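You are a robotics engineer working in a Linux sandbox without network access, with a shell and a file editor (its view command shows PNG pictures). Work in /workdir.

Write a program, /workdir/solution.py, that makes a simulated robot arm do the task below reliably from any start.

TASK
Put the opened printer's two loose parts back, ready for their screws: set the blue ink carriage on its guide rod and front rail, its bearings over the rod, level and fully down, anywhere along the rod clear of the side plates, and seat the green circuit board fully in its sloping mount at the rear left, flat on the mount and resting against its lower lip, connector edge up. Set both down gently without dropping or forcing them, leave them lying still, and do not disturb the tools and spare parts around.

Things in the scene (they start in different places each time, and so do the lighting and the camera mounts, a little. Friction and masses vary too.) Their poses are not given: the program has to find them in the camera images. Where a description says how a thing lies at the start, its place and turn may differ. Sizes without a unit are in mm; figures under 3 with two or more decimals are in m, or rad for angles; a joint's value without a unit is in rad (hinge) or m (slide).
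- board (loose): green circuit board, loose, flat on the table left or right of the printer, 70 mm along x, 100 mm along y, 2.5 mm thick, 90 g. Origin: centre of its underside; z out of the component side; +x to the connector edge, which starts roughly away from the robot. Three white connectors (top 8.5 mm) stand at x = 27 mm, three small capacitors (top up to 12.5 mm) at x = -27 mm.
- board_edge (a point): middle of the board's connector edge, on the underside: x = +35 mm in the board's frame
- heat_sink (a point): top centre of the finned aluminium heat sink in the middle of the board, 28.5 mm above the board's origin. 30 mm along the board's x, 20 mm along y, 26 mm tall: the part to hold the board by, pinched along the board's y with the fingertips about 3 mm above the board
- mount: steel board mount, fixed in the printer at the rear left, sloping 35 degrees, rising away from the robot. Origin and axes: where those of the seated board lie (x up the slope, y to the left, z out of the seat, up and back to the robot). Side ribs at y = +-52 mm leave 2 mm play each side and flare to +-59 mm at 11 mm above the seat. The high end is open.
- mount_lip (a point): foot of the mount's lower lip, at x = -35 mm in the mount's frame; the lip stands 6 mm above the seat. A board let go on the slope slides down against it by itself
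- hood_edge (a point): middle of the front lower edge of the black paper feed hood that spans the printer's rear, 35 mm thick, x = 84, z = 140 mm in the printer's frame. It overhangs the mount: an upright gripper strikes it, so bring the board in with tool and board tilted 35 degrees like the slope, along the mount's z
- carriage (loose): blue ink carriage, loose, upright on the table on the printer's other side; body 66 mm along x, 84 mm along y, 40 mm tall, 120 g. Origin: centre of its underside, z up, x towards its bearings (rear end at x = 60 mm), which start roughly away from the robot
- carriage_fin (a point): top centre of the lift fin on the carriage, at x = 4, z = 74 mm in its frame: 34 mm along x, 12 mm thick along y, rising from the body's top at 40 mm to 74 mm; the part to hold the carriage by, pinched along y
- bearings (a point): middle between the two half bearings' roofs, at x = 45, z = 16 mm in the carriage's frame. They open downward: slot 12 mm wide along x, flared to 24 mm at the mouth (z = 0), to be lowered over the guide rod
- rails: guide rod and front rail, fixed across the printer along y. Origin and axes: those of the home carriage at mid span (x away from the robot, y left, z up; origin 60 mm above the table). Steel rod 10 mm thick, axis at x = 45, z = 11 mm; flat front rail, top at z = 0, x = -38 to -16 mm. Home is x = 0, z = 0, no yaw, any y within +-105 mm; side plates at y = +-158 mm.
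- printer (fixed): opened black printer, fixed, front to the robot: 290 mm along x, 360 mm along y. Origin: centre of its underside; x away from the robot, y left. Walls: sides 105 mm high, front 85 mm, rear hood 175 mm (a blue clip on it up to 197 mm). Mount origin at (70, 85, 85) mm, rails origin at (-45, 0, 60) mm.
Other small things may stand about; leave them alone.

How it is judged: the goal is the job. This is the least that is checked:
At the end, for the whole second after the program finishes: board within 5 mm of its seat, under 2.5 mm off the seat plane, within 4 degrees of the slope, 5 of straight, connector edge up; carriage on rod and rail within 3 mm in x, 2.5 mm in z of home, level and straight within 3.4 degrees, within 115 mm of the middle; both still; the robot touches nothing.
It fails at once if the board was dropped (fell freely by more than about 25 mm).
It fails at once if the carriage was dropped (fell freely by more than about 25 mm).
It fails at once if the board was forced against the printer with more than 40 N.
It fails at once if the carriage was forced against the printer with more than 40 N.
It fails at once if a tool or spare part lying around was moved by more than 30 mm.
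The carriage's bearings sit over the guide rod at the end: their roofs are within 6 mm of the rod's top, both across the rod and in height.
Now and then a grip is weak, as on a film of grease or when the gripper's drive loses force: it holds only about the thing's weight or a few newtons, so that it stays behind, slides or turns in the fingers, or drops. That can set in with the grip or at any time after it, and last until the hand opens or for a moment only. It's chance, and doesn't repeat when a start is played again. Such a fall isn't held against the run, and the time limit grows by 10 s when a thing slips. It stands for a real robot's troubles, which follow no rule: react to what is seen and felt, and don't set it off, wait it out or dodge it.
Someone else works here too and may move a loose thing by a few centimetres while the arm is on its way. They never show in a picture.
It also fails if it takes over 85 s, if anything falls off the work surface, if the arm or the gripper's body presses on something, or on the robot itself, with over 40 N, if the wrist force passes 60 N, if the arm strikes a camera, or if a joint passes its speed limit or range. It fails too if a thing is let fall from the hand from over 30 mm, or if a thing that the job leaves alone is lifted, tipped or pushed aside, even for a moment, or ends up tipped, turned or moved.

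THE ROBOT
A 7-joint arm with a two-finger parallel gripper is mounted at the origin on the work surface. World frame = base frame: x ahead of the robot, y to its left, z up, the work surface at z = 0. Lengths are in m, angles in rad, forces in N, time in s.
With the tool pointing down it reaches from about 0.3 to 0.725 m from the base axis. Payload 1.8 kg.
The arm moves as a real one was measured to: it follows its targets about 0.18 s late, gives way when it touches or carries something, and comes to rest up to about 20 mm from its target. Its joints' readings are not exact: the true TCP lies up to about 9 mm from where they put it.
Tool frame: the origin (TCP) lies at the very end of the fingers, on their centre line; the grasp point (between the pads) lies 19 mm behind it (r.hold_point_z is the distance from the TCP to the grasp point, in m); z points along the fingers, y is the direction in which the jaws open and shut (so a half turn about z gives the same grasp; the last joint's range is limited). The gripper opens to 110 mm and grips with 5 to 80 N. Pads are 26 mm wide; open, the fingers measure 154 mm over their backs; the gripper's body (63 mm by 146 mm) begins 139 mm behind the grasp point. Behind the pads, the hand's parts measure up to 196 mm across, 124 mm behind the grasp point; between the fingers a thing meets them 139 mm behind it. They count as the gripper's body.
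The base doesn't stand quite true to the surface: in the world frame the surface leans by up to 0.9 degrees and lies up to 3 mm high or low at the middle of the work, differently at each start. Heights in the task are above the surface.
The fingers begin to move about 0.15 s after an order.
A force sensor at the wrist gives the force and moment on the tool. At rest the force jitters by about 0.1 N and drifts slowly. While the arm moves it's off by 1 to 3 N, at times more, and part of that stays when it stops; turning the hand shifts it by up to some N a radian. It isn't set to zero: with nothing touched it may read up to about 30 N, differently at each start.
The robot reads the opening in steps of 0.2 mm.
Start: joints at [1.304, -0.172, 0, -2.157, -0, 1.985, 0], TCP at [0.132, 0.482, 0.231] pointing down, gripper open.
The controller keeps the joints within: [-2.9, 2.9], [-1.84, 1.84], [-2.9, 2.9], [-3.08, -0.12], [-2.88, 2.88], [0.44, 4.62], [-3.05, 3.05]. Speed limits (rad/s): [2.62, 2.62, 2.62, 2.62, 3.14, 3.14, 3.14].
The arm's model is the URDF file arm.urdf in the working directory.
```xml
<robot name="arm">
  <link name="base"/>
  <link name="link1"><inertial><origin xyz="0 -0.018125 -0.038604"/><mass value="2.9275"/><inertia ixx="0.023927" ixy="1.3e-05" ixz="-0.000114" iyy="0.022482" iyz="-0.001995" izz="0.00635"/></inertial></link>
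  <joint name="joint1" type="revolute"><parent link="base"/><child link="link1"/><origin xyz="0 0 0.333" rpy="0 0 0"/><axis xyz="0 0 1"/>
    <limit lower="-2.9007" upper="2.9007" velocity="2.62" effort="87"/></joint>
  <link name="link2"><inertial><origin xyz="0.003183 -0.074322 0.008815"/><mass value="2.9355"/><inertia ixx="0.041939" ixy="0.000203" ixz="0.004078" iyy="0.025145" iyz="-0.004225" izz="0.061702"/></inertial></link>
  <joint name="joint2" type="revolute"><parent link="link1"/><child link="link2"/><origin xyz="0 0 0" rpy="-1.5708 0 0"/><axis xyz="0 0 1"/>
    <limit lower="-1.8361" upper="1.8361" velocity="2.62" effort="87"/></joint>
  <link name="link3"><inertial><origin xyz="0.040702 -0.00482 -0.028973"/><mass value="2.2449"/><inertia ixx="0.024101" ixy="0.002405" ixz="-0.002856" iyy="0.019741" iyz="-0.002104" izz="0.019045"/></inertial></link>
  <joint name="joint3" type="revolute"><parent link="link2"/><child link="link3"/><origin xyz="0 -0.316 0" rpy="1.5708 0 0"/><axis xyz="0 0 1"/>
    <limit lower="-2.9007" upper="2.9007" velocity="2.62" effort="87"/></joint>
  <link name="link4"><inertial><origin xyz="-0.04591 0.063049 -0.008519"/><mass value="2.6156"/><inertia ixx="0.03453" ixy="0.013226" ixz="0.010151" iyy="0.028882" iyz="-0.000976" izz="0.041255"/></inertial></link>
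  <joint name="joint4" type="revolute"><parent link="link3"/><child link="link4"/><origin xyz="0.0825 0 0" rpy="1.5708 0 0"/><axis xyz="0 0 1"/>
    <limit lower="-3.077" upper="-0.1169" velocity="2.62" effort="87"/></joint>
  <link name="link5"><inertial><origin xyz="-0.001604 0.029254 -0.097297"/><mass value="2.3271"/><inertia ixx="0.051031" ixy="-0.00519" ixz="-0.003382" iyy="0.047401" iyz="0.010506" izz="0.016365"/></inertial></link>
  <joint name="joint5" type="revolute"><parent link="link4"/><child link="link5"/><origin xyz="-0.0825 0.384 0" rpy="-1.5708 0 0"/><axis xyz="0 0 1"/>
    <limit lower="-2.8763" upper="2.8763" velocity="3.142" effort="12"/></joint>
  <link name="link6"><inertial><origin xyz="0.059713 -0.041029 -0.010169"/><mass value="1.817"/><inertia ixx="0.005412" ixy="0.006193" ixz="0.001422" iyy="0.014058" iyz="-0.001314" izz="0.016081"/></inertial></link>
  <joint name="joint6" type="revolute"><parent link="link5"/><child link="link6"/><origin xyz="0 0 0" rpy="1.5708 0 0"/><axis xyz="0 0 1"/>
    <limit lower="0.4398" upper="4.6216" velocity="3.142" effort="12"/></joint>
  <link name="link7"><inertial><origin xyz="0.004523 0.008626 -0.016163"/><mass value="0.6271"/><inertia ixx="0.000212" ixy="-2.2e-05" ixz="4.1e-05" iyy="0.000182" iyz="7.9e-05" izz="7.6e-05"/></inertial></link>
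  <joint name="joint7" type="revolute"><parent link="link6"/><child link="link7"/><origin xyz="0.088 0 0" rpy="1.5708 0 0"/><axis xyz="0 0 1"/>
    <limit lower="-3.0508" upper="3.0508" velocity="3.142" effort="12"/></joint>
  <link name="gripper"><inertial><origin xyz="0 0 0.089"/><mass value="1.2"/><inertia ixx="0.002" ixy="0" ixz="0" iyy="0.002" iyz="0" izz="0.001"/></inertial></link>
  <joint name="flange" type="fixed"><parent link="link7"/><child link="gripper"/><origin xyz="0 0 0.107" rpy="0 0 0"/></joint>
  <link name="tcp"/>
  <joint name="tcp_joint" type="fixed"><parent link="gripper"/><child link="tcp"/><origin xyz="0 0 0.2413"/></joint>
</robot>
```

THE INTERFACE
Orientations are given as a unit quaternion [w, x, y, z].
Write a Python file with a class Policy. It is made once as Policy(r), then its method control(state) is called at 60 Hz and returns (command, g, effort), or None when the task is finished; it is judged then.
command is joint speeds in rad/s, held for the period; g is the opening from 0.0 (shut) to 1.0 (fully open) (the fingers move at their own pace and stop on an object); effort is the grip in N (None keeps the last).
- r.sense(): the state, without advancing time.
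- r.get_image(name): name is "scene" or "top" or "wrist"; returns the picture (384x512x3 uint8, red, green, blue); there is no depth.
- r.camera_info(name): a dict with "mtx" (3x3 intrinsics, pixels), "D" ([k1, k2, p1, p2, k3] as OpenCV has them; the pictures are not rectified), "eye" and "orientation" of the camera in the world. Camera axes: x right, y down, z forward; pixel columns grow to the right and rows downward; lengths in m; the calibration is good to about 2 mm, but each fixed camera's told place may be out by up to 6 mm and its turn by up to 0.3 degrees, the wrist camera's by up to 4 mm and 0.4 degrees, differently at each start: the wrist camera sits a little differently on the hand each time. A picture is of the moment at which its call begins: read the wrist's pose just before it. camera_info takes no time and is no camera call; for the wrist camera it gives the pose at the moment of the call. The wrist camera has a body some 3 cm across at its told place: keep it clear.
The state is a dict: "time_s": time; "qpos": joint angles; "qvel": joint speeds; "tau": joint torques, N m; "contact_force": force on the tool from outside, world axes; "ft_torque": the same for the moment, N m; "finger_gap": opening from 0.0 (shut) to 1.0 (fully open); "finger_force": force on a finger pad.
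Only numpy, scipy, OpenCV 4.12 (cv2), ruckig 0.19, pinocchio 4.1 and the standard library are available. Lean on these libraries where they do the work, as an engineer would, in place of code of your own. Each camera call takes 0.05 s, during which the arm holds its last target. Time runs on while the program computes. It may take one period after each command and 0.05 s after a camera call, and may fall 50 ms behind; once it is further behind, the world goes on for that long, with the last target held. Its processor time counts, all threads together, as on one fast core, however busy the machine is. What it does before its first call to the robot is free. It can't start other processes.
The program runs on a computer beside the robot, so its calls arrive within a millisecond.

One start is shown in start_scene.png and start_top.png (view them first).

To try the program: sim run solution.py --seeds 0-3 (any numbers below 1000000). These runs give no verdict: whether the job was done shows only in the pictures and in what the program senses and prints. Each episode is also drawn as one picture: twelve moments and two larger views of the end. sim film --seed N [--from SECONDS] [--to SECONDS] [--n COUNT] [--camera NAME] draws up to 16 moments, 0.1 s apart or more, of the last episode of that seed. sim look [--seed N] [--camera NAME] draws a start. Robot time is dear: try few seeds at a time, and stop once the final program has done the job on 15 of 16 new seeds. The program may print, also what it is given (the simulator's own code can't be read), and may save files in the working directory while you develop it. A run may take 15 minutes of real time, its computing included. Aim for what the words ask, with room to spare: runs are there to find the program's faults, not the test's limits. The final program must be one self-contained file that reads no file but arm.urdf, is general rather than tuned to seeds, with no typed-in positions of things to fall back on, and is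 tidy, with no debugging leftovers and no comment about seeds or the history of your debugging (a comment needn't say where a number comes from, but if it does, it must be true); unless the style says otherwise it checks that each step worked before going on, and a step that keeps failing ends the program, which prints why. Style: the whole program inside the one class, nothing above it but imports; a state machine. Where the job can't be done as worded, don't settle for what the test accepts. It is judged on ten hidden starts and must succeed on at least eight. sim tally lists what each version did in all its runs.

View /workdir/start_scene.png

View /workdir/start_top.png

```bash
cd /workdir; ls -la; sim --help; sim run --help; sim look --help; sim film --help; nproc; python3 -c "import cv2,pinocchio,ruckig,scipy;print(cv2.__version__,scipy.__version__)"; python3 -c "import matplotlib"
```

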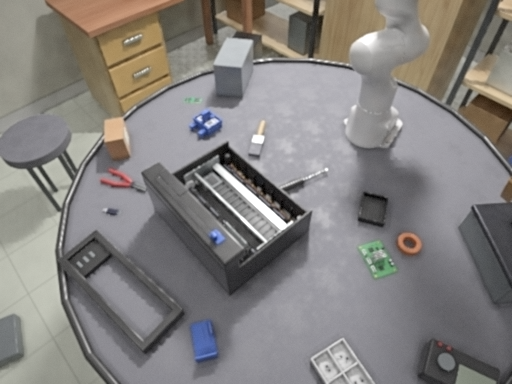

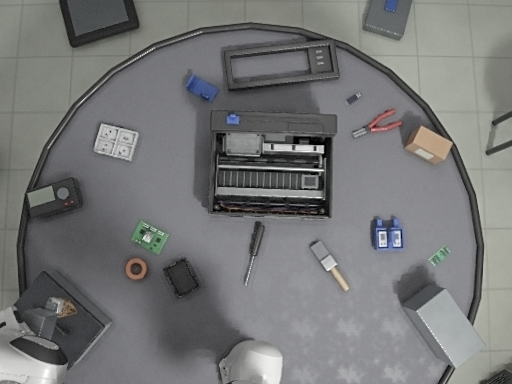

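```text
total 544
drwxr-xr-x  3 agent agent   4096 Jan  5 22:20 .
drwxr-xr-x 23 root  root    4096 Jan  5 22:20 ..
-rw-r--r--  1 agent agent   3548 Jan  1  1970 arm.urdf
drwxr-xr-x  2 agent agent   4096 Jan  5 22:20 pics
-rw-r--r--  1 agent agent 271655 Jan  1  1970 start_scene.png
-rw-r--r--  1 agent agent 263272 Jan  1  1970 start_top.png
usage: sim [-h] {run,look,film,tally} ...

positional arguments:
  {run,look,film,tally}

options:
  -h, --help            show this help message and exit
usage: sim run [-h] [--seeds SEEDS] [--film] program

positional arguments:
  program

options:
  -h, --help     show this help message and exit
  --seeds SEEDS
  --film
usage: sim look [-h] [--seed SEED] [--camera CAMERA]

options:
  -h, --help       show this help message and exit
  --seed SEED
  --camera CAMERA
usage: sim film [-h] [--seed SEED] [--from START] [--to STOP] [--n N]
                [--camera CAMERA]

options:
  -h, --help       show this help message and exit
  --seed SEED
  --from START
  --to STOP
  --n N
  --camera CAMERA
4
4.12.0 1.16.1
Traceback (most recent call last):
  File "<string>", line 1, in <module>
    import matplotlib
ModuleNotFoundError: No module named 'matplotlib'
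```

```bash
cd /workdir; for s in 1 2 3 4 5 6; do sim look --seed $s --camera top; done; sim look --seed 1 --camera wrist; ls pics; sim tally; cat arm.urdf | head -5
```

```text
picture: /workdir/pics/look_1.png
picture: /workdir/pics/look_2.png
picture: /workdir/pics/look_3.png
picture: /workdir/pics/look_4.png
picture: /workdir/pics/look_5.png
picture: /workdir/pics/look_6.png
picture: /workdir/pics/look_7.png
look_1.png
look_2.png
look_3.png
look_4.png
look_5.png
look_6.png
look_7.png
no runs yet
<robot name="arm">
  <link name="base"/>
  <link name="link1"><inertial><origin xyz="0 -0.018125 -0.038604"/><mass value="2.9275"/><inertia ixx="0.023927" ixy="1.3e-05" ixz="-0.000114" iyy="0.022482" iyz="-0.001995" izz="0.00635"/></inertial></link>
  <joint name="joint1" type="revolute"><parent link="base"/><child link="link1"/><origin xyz="0 0 0.333" rpy="0 0 0"/><axis xyz="0 0 1"/>
    <limit lower="-2.9007" upper="2.9007" velocity="2.62" effort="87"/></joint>
```

```bash
cd /workdir; python3 -c "
import cv2,numpy as np
im=[cv2.imread(f'pics/look_{i}.png') for i in range(1,8)]
print([i.shape for i in im])
cv2.imwrite('/tmp/a.png',np.vstack([np.hstack(im[:3]),np.hstack(im[3:6])]))"
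```

View /tmp/a.png

View /workdir/pics/look_7.png

```text
[(384, 512, 3), (384, 512, 3), (384, 512, 3), (384, 512, 3), (384, 512, 3), (384, 512, 3), (384, 512, 3)]
```

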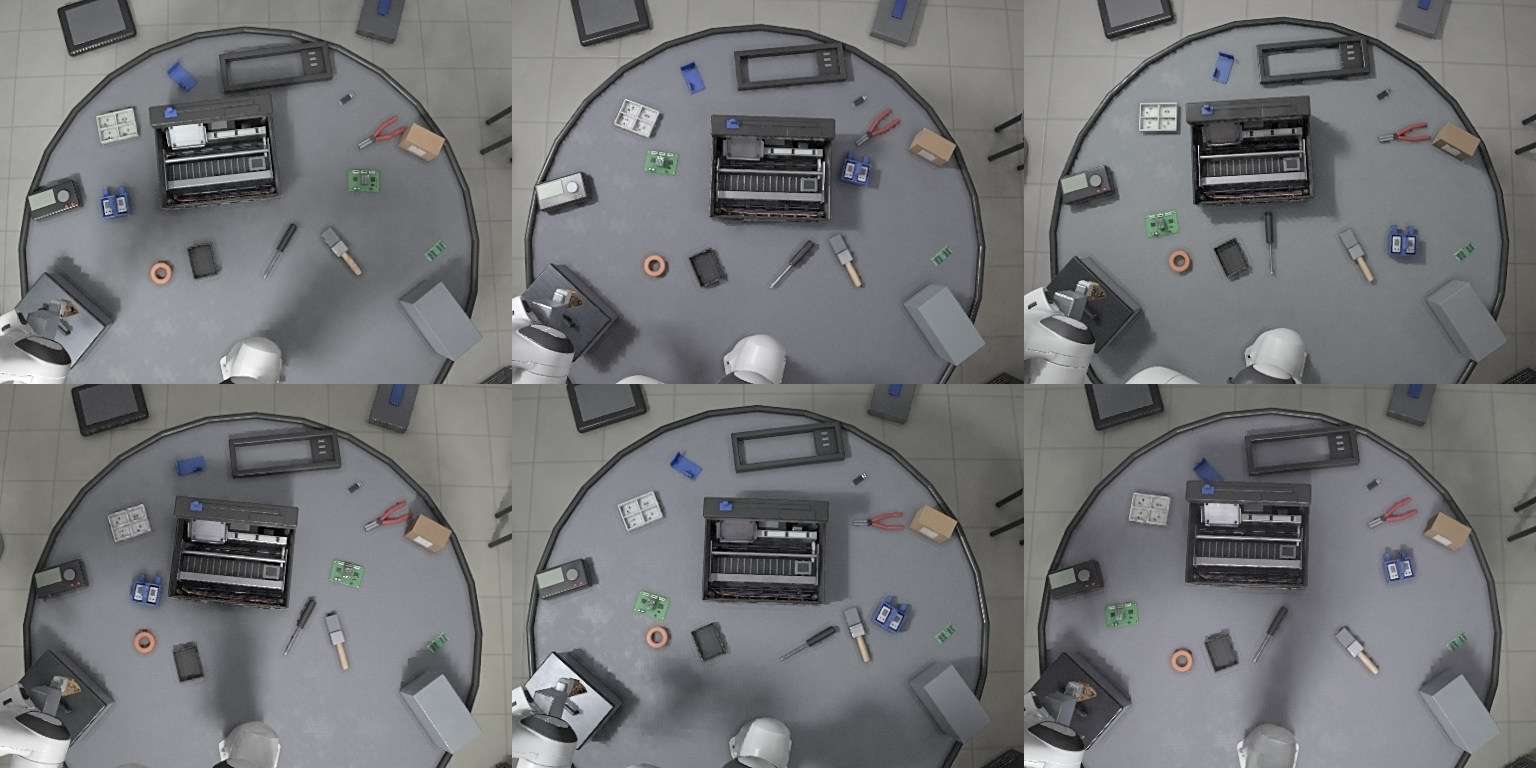

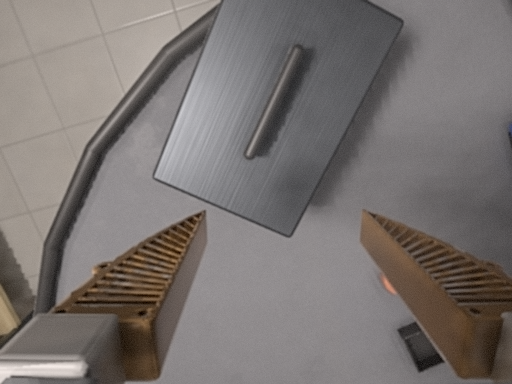

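```bash
cd /workdir; mkdir -p dev data; cat > dev/p0.py <<'E'
import numpy as np, pickle, pinocchio as pin, time
from scipy.spatial.transform import Rotation as Ro
class Policy:
    def __init__(s,r):
        s.r=r
        m=pin.buildModelFromUrdf('arm.urdf');d=m.createData()
        st=r.sense();print(st, r.hold_point_z,[a for a in dir(r) if a[0]!='_'])
        pin.framesForwardKinematics(m,d,np.array(st['qpos']));T=d.oMf[m.getFrameId('tcp')].homogeneous
        np.set_printoptions(precision=4,suppress=True);print(T)
        out={}
        for n in['scene','top','wrist']:
            c=r.camera_info(n);print(n,c);out[n]=(c,r.get_image(n))
        C=np.eye(4);C[:3,:3]=Ro.from_quat(c['orientation'],scalar_first=True).as_matrix();C[:3,3]=c['eye']
        print(np.linalg.inv(T)@C)
        pickle.dump(out,open('data/start_%d.pk'%int(abs(c['eye'][0])*1e7),'wb'))
    def control(s,st): return None
E
sim run dev/p0.py --seeds 0-1; ls data pics
```

```text
seed 0: ran (1.45 s)
  peaks (forces smoothed over 0.04 s; joint_speed as a share of its limit): {'wrist_N': 0.05, 'joint_speed': 0.0}
  printed:
    {'time_s': 0.0, 'qpos': array([ 1.30398839e+00, -1.69592128e-01,  4.22842446e-06, -2.15724875e+00,
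            1.14512812e-07,  1.98513368e+00,  2.26481270e-05]), 'qvel': array([-0.00266086, -0.00069407, -0.00256735, -0.00012941,  0.00104358,
            0.00354366,  0.00052443]), 'tau': array([ -0.07028127, -27.59599397,  -0.24227928,  25.30371993,
             0.73675476,   2.65865442,   0.07416469]), 'contact_force': array([  6.85397995,  13.21121906, -22.13120693]), 'ft_torque': array([ 0.34591695, -0.42916735, -0.1513138 ]), 'finger_force': 0.0, 'finger_gap': 1.0004524886877828} 0.0189 ['PlanningError', 'camera_info', 'get_image', 'hold_point_z', 'sense']
    [[ 0.2637  0.9646 -0.0007  0.1317]
     [ 0.9646 -0.2637 -0.0024  0.4819]
     [-0.0025 -0.     -1.      0.2298]
     [ 0.      0.      0.      1.    ]]
    scene {'mtx': array([[358.7971,   0.    , 256.7423],
           [  0.    , 358.7971, 188.0431],
           [  0.    ,   0.    ,   1.    ]]), 'D': array([-0.0694,  0.    ,  0.    ,  0.    ,  0.    ]), 'eye': array([0.9223, 0.4248, 0.906 ]), 'orientation': array([-0.1193,  0.3432,  0.8861, -0.2879])}
    top {'mtx': array([[481.5935,   0.    , 251.3009],
           [  0.    , 481.5935, 183.5981],
           [  0.    ,   0.    ,   1.    ]]), 'D': array([-0.0886,  0.    ,  0.    ,  0.    ,  0.    ]), 'eye': array([ 0.3273, -0.0277,  1.4917]), 'orientation': array([ 0.0533, -0.7025,  0.708 , -0.0486])}
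    wrist {'mtx': array([[328.2688,   0.    , 257.7467],
           [  0.    , 328.2688, 187.5196],
           [  0.    ,   0.    ,   1.    ]]), 'D': array([-0.019,  0.   ,  0.   ,  0.   ,  0.   ]), 'eye': array([0.1334, 0.5703, 0.4519]), 'orientation': array([ 0.1274,  0.9829, -0.132 , -0.0172])}
    [[-0.0002 -0.9676 -0.2525  0.0851]
     [ 1.     -0.0001 -0.0002 -0.0217]
     [ 0.0001 -0.2525  0.9676 -0.2223]
     [ 0.      0.      0.      1.    ]]
seed 1: ran (1.45 s)
  peaks (forces smoothed over 0.04 s; joint_speed as a share of its limit): {'wrist_N': 0.06, 'joint_speed': 0.0}
  printed:
    {'time_s': 0.0, 'qpos': array([ 1.30400252e+00, -1.69538525e-01,  2.63674902e-06, -2.15724078e+00,
            4.09789472e-06,  1.98517341e+00, -5.91830624e-06]), 'qvel': array([-0.00239391, -0.00015875,  0.00295799,  0.0016565 ,  0.00128689,
            0.00225178,  0.00165133]), 'tau': array([ -0.3320915 , -27.24094479,  -0.54826668,  25.38797718,
             0.72900297,   2.69812122,   0.07398194]), 'contact_force': array([  1.9778317 , -12.56764015,  -5.7061025 ]), 'ft_torque': array([-0.1445115 ,  0.0294565 , -0.13444102]), 'finger_force': 0.0, 'finger_gap': 1.0004524886877828} 0.0189 ['PlanningError', 'camera_info', 'get_image', 'hold_point_z', 'sense']
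    [[ 0.2636  0.9646 -0.0007  0.1317]
     [ 0.9646 -0.2636 -0.0024  0.482 ]
     [-0.0025 -0.     -1.      0.2298]
     [ 0.      0.      0.      1.    ]]
    scene {'mtx': array([[358.7971,   0.    , 256.7423],
           [  0.    , 358.7971, 188.0431],
           [  0.    ,   0.    ,   1.    ]]), 'D': array([-0.0694,  0.    ,  0.    ,  0.    ,  0.    ]), 'eye': array([0.9355, 0.4117, 0.8559]), 'orientation': array([-0.128 ,  0.3599,  0.8765, -0.2929])}
    top {'mtx': array([[481.5935,   0.    , 251.3009],
           [  0.    , 481.5935, 183.5981],
           [  0.    ,   0.    ,   1.    ]]), 'D': array([-0.0886,  0.    ,  0.    ,  0.    ,  0.    ]), 'eye': array([ 0.3282, -0.0034,  1.5125]), 'orientation': array([ 0.0499, -0.6982,  0.7125, -0.0485])}
    wrist {'mtx': array([[328.2688,   0.    , 257.7467],
           [  0.    , 328.2688, 187.5196],
           [  0.    ,   0.    ,   1.    ]]), 'D': array([-0.019,  0.   ,  0.   ,  0.   ,  0.   ]), 'eye': array([0.1334, 0.5703, 0.4519]), 'orientation': array([ 0.1274,  0.9829, -0.132 , -0.0172])}
    [[-0.0002 -0.9676 -0.2525  0.0851]
     [ 1.     -0.0001 -0.0002 -0.0217]
     [ 0.0001 -0.2525  0.9676 -0.2223]
     [ 0.      0.      0.      1.    ]]
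2 run
data:
start_1333903.pk
start_1333949.pk

pics:
look_1.png
look_2.png
look_3.png
look_4.png
look_5.png
look_6.png
look_7.png
```

```bash
cd /workdir; python3 -c "
import cv2,numpy as np
im=[cv2.imread(f'pics/look_{i}.png')[60:270,80:440] for i in (1,2,3,6)]
im=[cv2.resize(i,None,fx=2.6,fy=2.6,interpolation=cv2.INTER_CUBIC) for i in im]
cv2.imwrite('/tmp/a.png',np.vstack([np.hstack(im[:2]),np.hstack(im[2:])]))"; sim tally
```

View /tmp/a.png

```text
version 1, dev/p0.py: 2 runs, on seeds 0-1; peak wrist force 0 N, highest fall 0 mm, largest shift of a thing to be left alone 0 mm
The program as it stands hasn't run.
```

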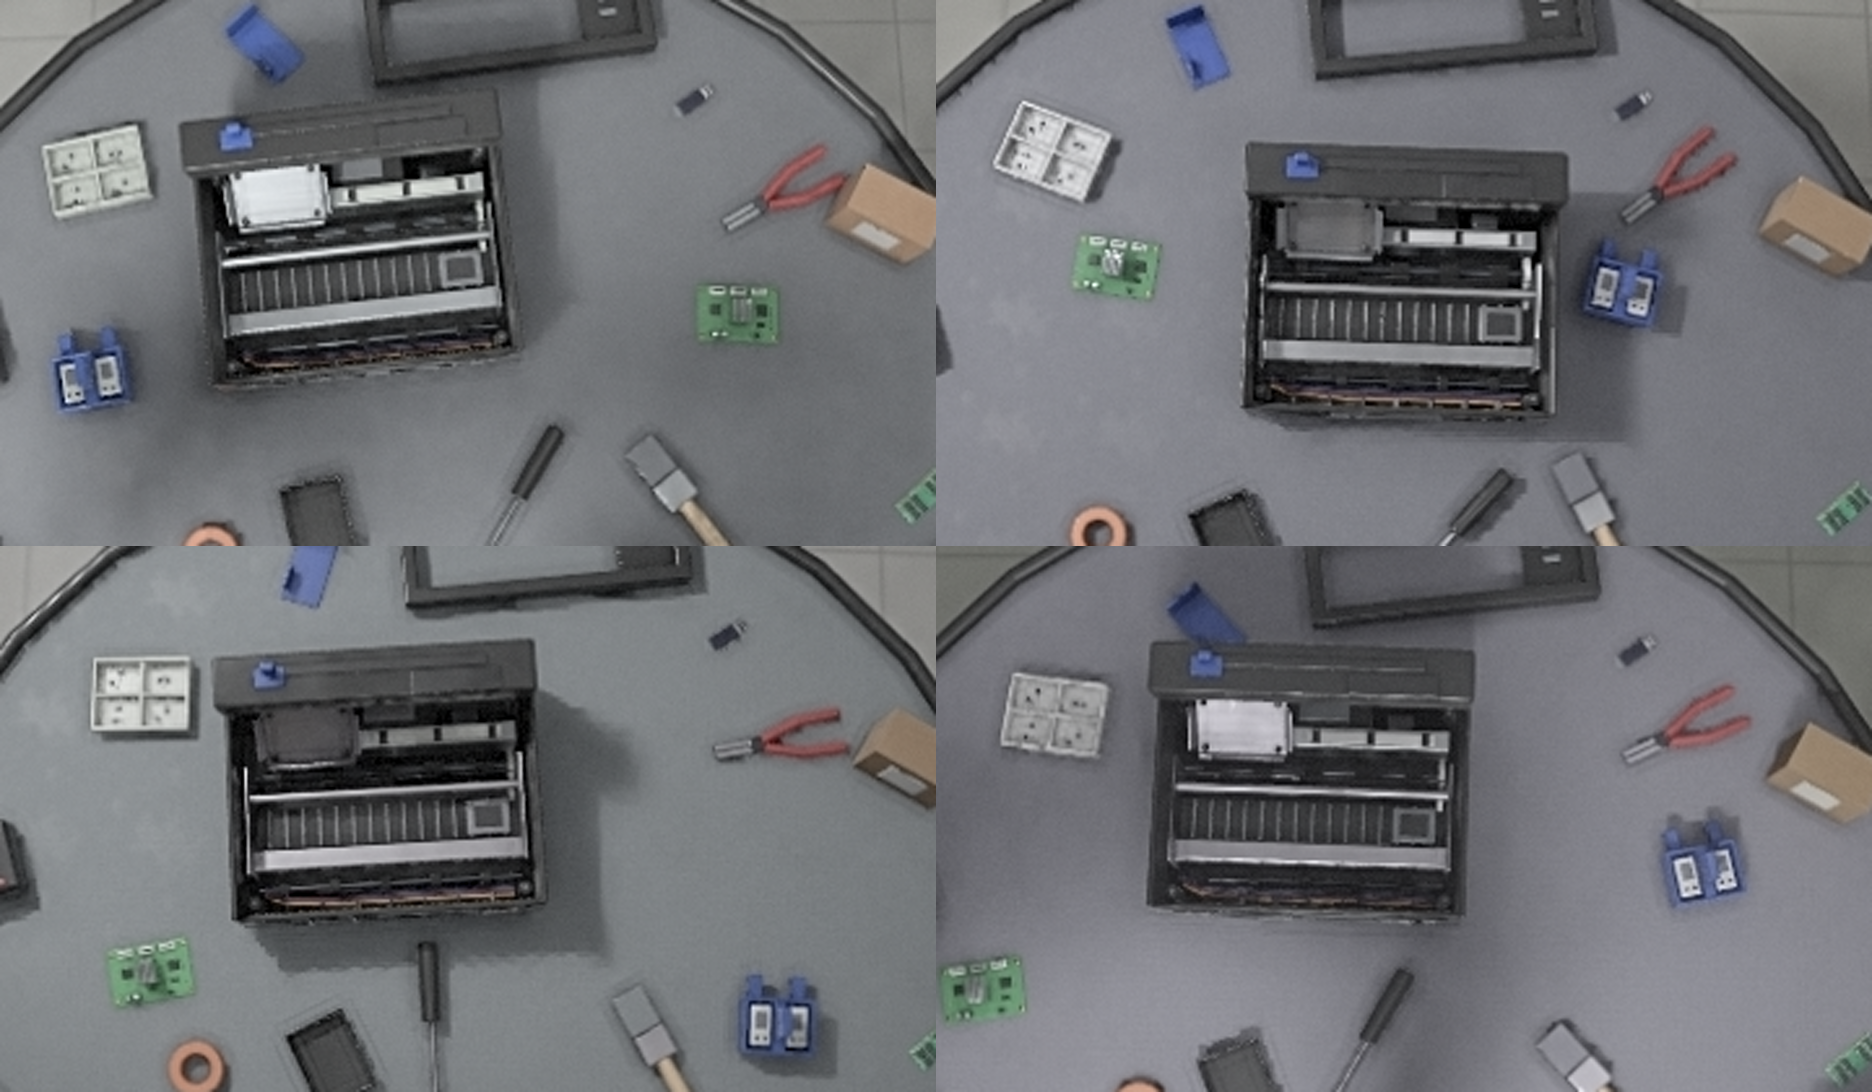

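```bash
cd /workdir; cat > dev/p1.py <<'E'
import numpy as np, pickle, pinocchio as pin, cv2
from scipy.spatial.transform import Rotation as Ro
def pose(p,yaw=0,pitch=0):
    T=np.eye(4);T[:3,:3]=Ro.from_euler('ZY',[yaw,pitch]).as_matrix();T[:3,3]=p;return T
DOWN=np.diag([1.,-1,-1,1])
def proj(c,P):
    R=Ro.from_quat(c['orientation'],scalar_first=True).as_matrix()
    q=(P-c['eye'])@R;u=q[...,:2]/q[...,2:];u=u*(1+c['D'][0]*(u*u).sum(-1,keepdims=True))
    return u*c['mtx'][0,0]+c['mtx'][:2,2]
def rect(c,im,z,res=.003):
    X,Y=np.meshgrid(np.arange(.15,.9,res),np.arange(-.6,.6,res),indexing='ij')
    u=proj(c,np.dstack([X,Y,X*0+z])).astype(np.float32)
    return cv2.remap(im,u,None,cv2.INTER_LINEAR)
def coarse(c,im):
    out={};res=.003
    g=cv2.cvtColor(rect(c,im,.065),cv2.COLOR_RGB2GRAY).astype(np.float32)
    a=np.arange(-70,71)*res;X,Y=np.meshgrid(a,a,indexing='ij');best=(-1,)
    for yaw in np.radians(np.arange(-20,21,2)):
        x=X*np.cos(yaw)+Y*np.sin(yaw);y=-X*np.sin(yaw)+Y*np.cos(yaw)
        t=np.full(x.shape,115,np.float32);t[(x>-.145)&(x<.175)&(abs(y)<.185)]=45
        t[(abs(y)<.158)&((abs(x+.072)<.011)|(abs(x)<.005))]=170
        _,v,_,l=cv2.minMaxLoc(cv2.matchTemplate(g,t,cv2.TM_CCOEFF_NORMED))
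        if v>best[0]:best=(v,.15+(l[1]+70)*res,-.6+(l[0]+70)*res,yaw)
    out['printer']=best[1:];print(best)
    for n,z,lo,hi in(('board',.002,(45,70,40),(85,255,255)),('car',.035,(100,110,40),(125,255,255))):
        m=cv2.inRange(cv2.cvtColor(rect(c,im,z),cv2.COLOR_RGB2HSV),lo,hi);m[190:]=0
        cs=cv2.findContours(cv2.morphologyEx(m,cv2.MORPH_CLOSE,np.ones((5,5))),0,2)[0]
        k=max(cs,key=lambda k:cv2.contourArea(cv2.convexHull(k)));(u,v),wh,an=cv2.minAreaRect(k)
        out[n]=(.15+v*res,-.6+u*res,-np.radians((an+45)%90-45));print(n,out[n],np.array(wh)*res)
    return out
class Policy:
    def __init__(s,r):
        s.r=r;s.m=pin.buildModelFromUrdf('arm.urdf');s.d=s.m.createData();s.f=s.m.getFrameId('tcp')
        s.st=r.sense();s.qd=s.st['qpos'].copy();s.qc=s.qd.copy();s.g=1;s.gen=s.run();s.log=[];s.views=[];s.bias=np.zeros(7);s.ki=0;s.hist=[s.qd.copy()]*11
    def fk(s,q):
        pin.framesForwardKinematics(s.m,s.d,q);return s.d.oMf[s.f].homogeneous.copy()
    def ik(s,T):
        q=s.qd.copy()
        for i in range(2):
            C=s.fk(q);J=pin.computeFrameJacobian(s.m,s.d,q,s.f,pin.LOCAL_WORLD_ALIGNED)
            e=np.r_[T[:3,3]-C[:3,3],pin.log3(T[:3,:3]@C[:3,:3].T)]
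            n=np.zeros(7);n[2]=-.01*q[2]
            q+=n+J.T@np.linalg.solve(J@J.T+1e-5*np.eye(6),e-J@n)
        s.qd=q
    def move(s,T,dur):
        A=s.fk(s.qd);w=pin.log3(T[:3,:3]@A[:3,:3].T);n=int(dur*60)
        for i in range(1,n+1):
            t=i/n;k=t**3*(10-15*t+6*t*t);C=np.eye(4);C[:3,3]=A[:3,3]+k*(T[:3,3]-A[:3,3]);C[:3,:3]=pin.exp3(w*k)@A[:3,:3]
            s.ik(C);yield
    def wait(s,t):
        for i in range(int(t*60)):yield
    def snap(s,tag,n='wrist'):
        st=s.r.sense();c=s.r.camera_info(n);im=s.r.get_image(n);s.views.append(dict(tag=tag,c=c,im=im,T=s.fk(st['qpos']),st=st));return c,im
    def run(s):
        o=coarse(*s.snap('top','top'));s.snap('scene','scene');s.snap('start')
        T=s.fk(s.qd);T[2,3]=.28;yield from s.move(T,.6)
        order=sorted(['board','car','printer'],key=lambda n:-o[n][1])
        for n in order:
            x,y,yaw=o[n];P=pose([x,y,0],yaw)
            if n=='printer':
                s.ki=2.;s.g=1
                M=P@pose([.07,.085,.085],0,-np.radians(35))
                Ts=[P@pose([-.05,0,.25]),M@pose([-.01,0,.13]),M@pose([-.01,0,.06]),P@pose([-.045,0,.19]),P@pose([-.05,-.05,.25])]
            else:
                Ts=[P@pose([0,0,.25]),P@pose([-.03,0,.13]),P@pose([0,0,.10 if n=='car' else .07]),P@pose([0,0,.25])]
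            for i,T in enumerate(Ts):
                if n!='printer':s.g=[1,1,.5,.15][i]
                yield from s.move(T@DOWN,1.8 if i==0 else 1.1);yield from s.wait(1.);s.snap(n+str(i))
                print(n,i,np.round((s.fk(s.st['qpos'])-T)[:3,3]*1e3,1),np.round(s.st['contact_force'],1),np.round(s.qd,2))
        pickle.dump((o,s.views,s.log),open('data/ex_%d.pk'%int(o['printer'][0]*1e3+o['car'][0]*1e6),'wb'))
    def control(s,st):
        s.st=st
        try:next(s.gen)
        except StopIteration:return None
        s.hist.append(s.qd.copy());s.bias+=s.ki/60*(s.hist[-12]-st['qpos'])
        v=np.clip((s.qd+s.bias-s.qc)*60,-2,2);s.qc+=v/60
        s.log.append((st,s.qd.copy(),s.qc.copy(),s.g))
        return v,s.g,20
E
sim run dev/p1.py --seeds 1-3; ls -lt data pics
```

```text
seed 1: ran (32.1 s)
  peaks (forces smoothed over 0.04 s; joint_speed as a share of its limit): {'wrist_N': 2.37, 'joint_speed': 0.65}
  printed:
    (0.342197060585022, 0.621, 0.09900000000000009, np.float64(0.10471975511965978))
    board (0.5286982727050781, -0.37512931823730467, np.float64(0.4048918321174339)) [0.03584666 0.05672439]
    car (0.4977599487304688, 0.42917990112304694, np.float64(0.14189708446300242)) [0.04115362 0.07424622]
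    car 0 [ 4.6 -4.  -3.3] [  0.6 -12.4  -5.7] [ 0.86  0.32 -0.17 -1.49  0.06  1.81  0.54]
    car 1 [-0.6 -1.3 -3.8] [  0.8 -12.5  -5.3] [ 0.81  0.31 -0.08 -1.82  0.03  2.12  0.58]
    car 2 [-6.1 -3.7 -1. ] [  0.5 -12.6  -5.6] [ 0.75  0.41 -0.05 -1.74  0.02  2.15  0.56]
    car 3 [ 1.2  3.3 -2. ] [  0.7 -12.4  -5.7] [ 0.73  0.32 -0.02 -1.49  0.01  1.81  0.57]
    printer 0 [ 1.5 -0.3 -0.7] [  0.7 -12.3  -5.6] [ 0.31  0.06 -0.15 -1.84  0.01  1.9   0.05]
    printer 1 [-2.   1.   5.2] [  0.6 -13.1  -5.7] [ 0.2  -0.12  0.07 -2.51 -0.55  2.97  0.69]
    printer 2 [ 7.   2.6 -0. ] [  0.6 -12.   -6.3] [ 0.2   0.11  0.02 -2.37 -0.89  3.06  0.98]
    printer 3 [ 3.1  4.8 -3. ] [  0.9 -12.8  -6.2] [ 0.09  0.11  0.07 -1.93 -0.01  2.04  0.06]
    printer 4 [-2.8 -2.5 -0.3] [  0.8 -12.7  -5.5] [ 0.07  0.06  0.01 -1.84 -0.    1.9  -0.03]
    board 0 [ 4.8 -3.1 -1. ] [  1.2 -12.8  -5.6] [-0.47  0.29 -0.17 -1.54  0.05  1.82 -1.05]
    board 1 [-0.3  1.   2.2] [  0.8 -12.6  -5.9] [-0.57  0.31 -0.09 -1.81  0.03  2.12 -1.08]
    board 2 [ 3.5 -2.2 -1.9] [  1.3 -12.8  -5.7] [-0.58  0.43 -0.04 -1.8   0.02  2.23 -1.03]
    board 3 [-0.5 -0.3  0.1] [  0.7 -12.4  -5.8] [-0.6   0.28 -0.02 -1.54  0.01  1.82 -1.03]
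seed 2: ran (32.1 s)
  peaks (forces smoothed over 0.04 s; joint_speed as a share of its limit): {'wrist_N': 2.2, 'joint_speed': 0.67}; upsets: ['board was moved 19 mm at 4.3 s']
  printed:
    (0.623278796672821, 0.576, -0.041999999999999926, np.float64(0.0))
    board (0.5956829223632812, 0.2956463928222657, np.float64(0.6747408906274569)) [0.03185945 0.05856516]
    car (0.6121441955566407, -0.3121387710571289, np.float64(-0.30288487275266973)) [0.07570219 0.03292956]
    board 0 [ 3.4 -3.6 -3.2] [ -0.5  -5.4 -19.1] [ 0.66  0.35 -0.25 -1.45  0.09  1.79 -0.26]
    board 1 [ 0.1  1.6 -5.1] [ -0.6  -5.2 -18.8] [ 0.56  0.32 -0.12 -1.8   0.04  2.12 -0.25]
    board 2 [-5.7 -1.5 -1. ] [ -1.1  -5.1 -18.9] [ 0.51  0.47 -0.06 -1.72  0.03  2.2  -0.23]
    board 3 [ 1.6  3.1 -2.4] [ -0.9  -5.3 -18.7] [ 0.49  0.34 -0.03 -1.45  0.01  1.79 -0.22]
    printer 0 [ 1.8  0.4 -0.6] [ -1.2  -4.7 -18.4] [ 0.1  -0.1  -0.17 -2.03 -0.02  1.93 -0.07]
    printer 1 [-0.6 -1.3  5.2] [ -1.6  -5.2 -18.9] [-0.01 -0.31  0.08 -2.74 -0.18  3.04  0.24]
    printer 2 [ 7.   1.7 -0.1] [ -1.4  -5.1 -19.3] [-0.37 -0.04  0.33 -2.61 -0.69  3.19  0.67]
    printer 3 [ 3.4  1.1 -3. ] [ -0.9  -5.1 -19. ] [-0.05 -0.04 -0.03 -2.12 -0.    2.08 -0.08]
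    printer 4 [-3.4 -1.5 -0.5] [ -1.1  -5.2 -19.1] [-0.12 -0.08 -0.05 -2.01 -0.    1.93 -0.17]
    car 0 [ 5.9 -2.1  0.1] [ -1.   -5.4 -18.9] [-0.4   0.43 -0.1  -1.32  0.04  1.75 -0.19]
    car 1 [-4.1  2.7  3.4] [ -1.1  -5.4 -19. ] [-0.44  0.38 -0.05 -1.7   0.02  2.08 -0.19]
    car 2 [ 3.9 -2.1 -1.6] [ -1.   -5.  -19.1] [-0.45  0.51 -0.02 -1.59  0.01  2.1  -0.18]
    car 3 [-0.  -0.5  0.1] [ -1.2  -5.1 -18.9] [-0.46  0.43 -0.01 -1.32  0.01  1.75 -0.17]
seed 3: ran (32.1 s)
  peaks (forces smoothed over 0.04 s; joint_speed as a share of its limit): {'wrist_N': 2.27, 'joint_speed': 0.65}; upsets: ['board was moved 25 mm at 1.9 s']
  printed:
    (0.6643573641777039, 0.6, 0.08100000000000007, np.float64(0.06981317007977318))
    board (0.381, 0.3420000000000001, np.float64(-0.0)) [0.042 0.042]
    car (0.365203857421875, -0.39202162170410154, np.float64(-0.20539541690025015)) [0.07476962 0.02569824]
    board 0 [-5.6 -4.6 -2.9] [ 6.3 -0.8  0.2] [ 0.88 -0.15 -0.14 -2.08 -0.02  1.93  0.75]
    board 1 [ 0.1 -4.5 -2.6] [ 6.2 -0.5  0.1] [ 0.83 -0.1  -0.06 -2.35 -0.01  2.25  0.78]
    board 2 [-1.7 -7.2 -1.4] [ 6.2 -0.9  0.1] [ 0.78  0.06 -0.05 -2.33  0.    2.39  0.73]
    board 3 [ 4.4  0.2 -2.2] [ 6.  -0.6  0.2] [ 0.76 -0.15 -0.02 -2.08 -0.    1.93  0.73]
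    printer 0 [ 3.4 -0.3 -1.3] [ 6.1 -0.7 -0. ] [ 0.35 -0.01 -0.21 -1.93 -0.    1.91  0.07]
    printer 1 [-1.5  0.9  5.2] [ 5.9 -0.6  0.1] [ 0.16 -0.19  0.1  -2.58 -0.56  2.97  0.72]
    printer 2 [ 6.9  2.9 -0.1] [ 6.6 -0.1  0.3] [ 0.12  0.06  0.07 -2.43 -0.98  3.06  1.07]
    printer 3 [ 3.1  1.8 -2.8] [ 6.4 -0.5  0.4] [ 0.12  0.04  0.02 -2.02 -0.    2.06  0.07]
    printer 4 [-2.7 -3.3 -0.2] [ 6.4 -0.5  0.4] [ 0.07 -0.02 -0.02 -1.93 -0.    1.92 -0.02]
    car 0 [ 3.1 -4.7 -2.1] [ 6.  -0.3  0.3] [-0.51 -0.08 -0.3  -2.   -0.02  1.93 -0.6 ]
    car 1 [ 1.1 -1.  -0.8] [ 6.4 -0.3  0.2] [-0.68 -0.04 -0.17 -2.28 -0.01  2.24 -0.64]
    car 2 [ 2.3 -2.  -2.4] [ 6.3 -0.7  0.2] [-0.74  0.08 -0.08 -2.22  0.01  2.3  -0.62]
    car 3 [-1.6  1.7  0. ] [ 6.4 -0.7  0.5] [-0.78 -0.07 -0.04 -2.   -0.    1.93 -0.61]
seed 1 drawn, picture: /workdir/pics/film_5_1.png
seed 2 drawn, picture: /workdir/pics/film_5_2.png
seed 3 drawn, picture: /workdir/pics/film_5_3.png
3 run
pics:
total 7276
-rw-r--r-- 1 agent agent 1812165 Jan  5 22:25 film_5_3.png
-rw-r--r-- 1 agent agent 1903839 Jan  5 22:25 film_5_2.png
-rw-r--r-- 1 agent agent 1885778 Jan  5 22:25 film_5_1.png
-rw-r--r-- 1 agent agent  262652 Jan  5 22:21 look_7.png
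-rw-r--r-- 1 agent agent  252948 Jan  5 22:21 look_6.png
-rw-r--r-- 1 agent agent  265418 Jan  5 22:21 look_5.png
-rw-r--r-- 1 agent agent  259781 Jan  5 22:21 look_4.png
-rw-r--r-- 1 agent agent  263839 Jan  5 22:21 look_3.png
-rw-r--r-- 1 agent agent  261492 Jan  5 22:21 look_2.png
-rw-r--r-- 1 agent agent  262516 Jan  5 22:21 look_1.png

data:
total 34280
-rw-r--r-- 1 agent agent 10518416 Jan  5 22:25 ex_612720.pk
-rw-r--r-- 1 agent agent 10518416 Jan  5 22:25 ex_365803.pk
-rw-r--r-- 1 agent agent 10518416 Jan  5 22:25 ex_498380.pk
-rw-r--r-- 1 agent agent  1770730 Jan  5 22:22 start_1333949.pk
-rw-r--r-- 1 agent agent  1770730 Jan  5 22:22 start_1333903.pk
```

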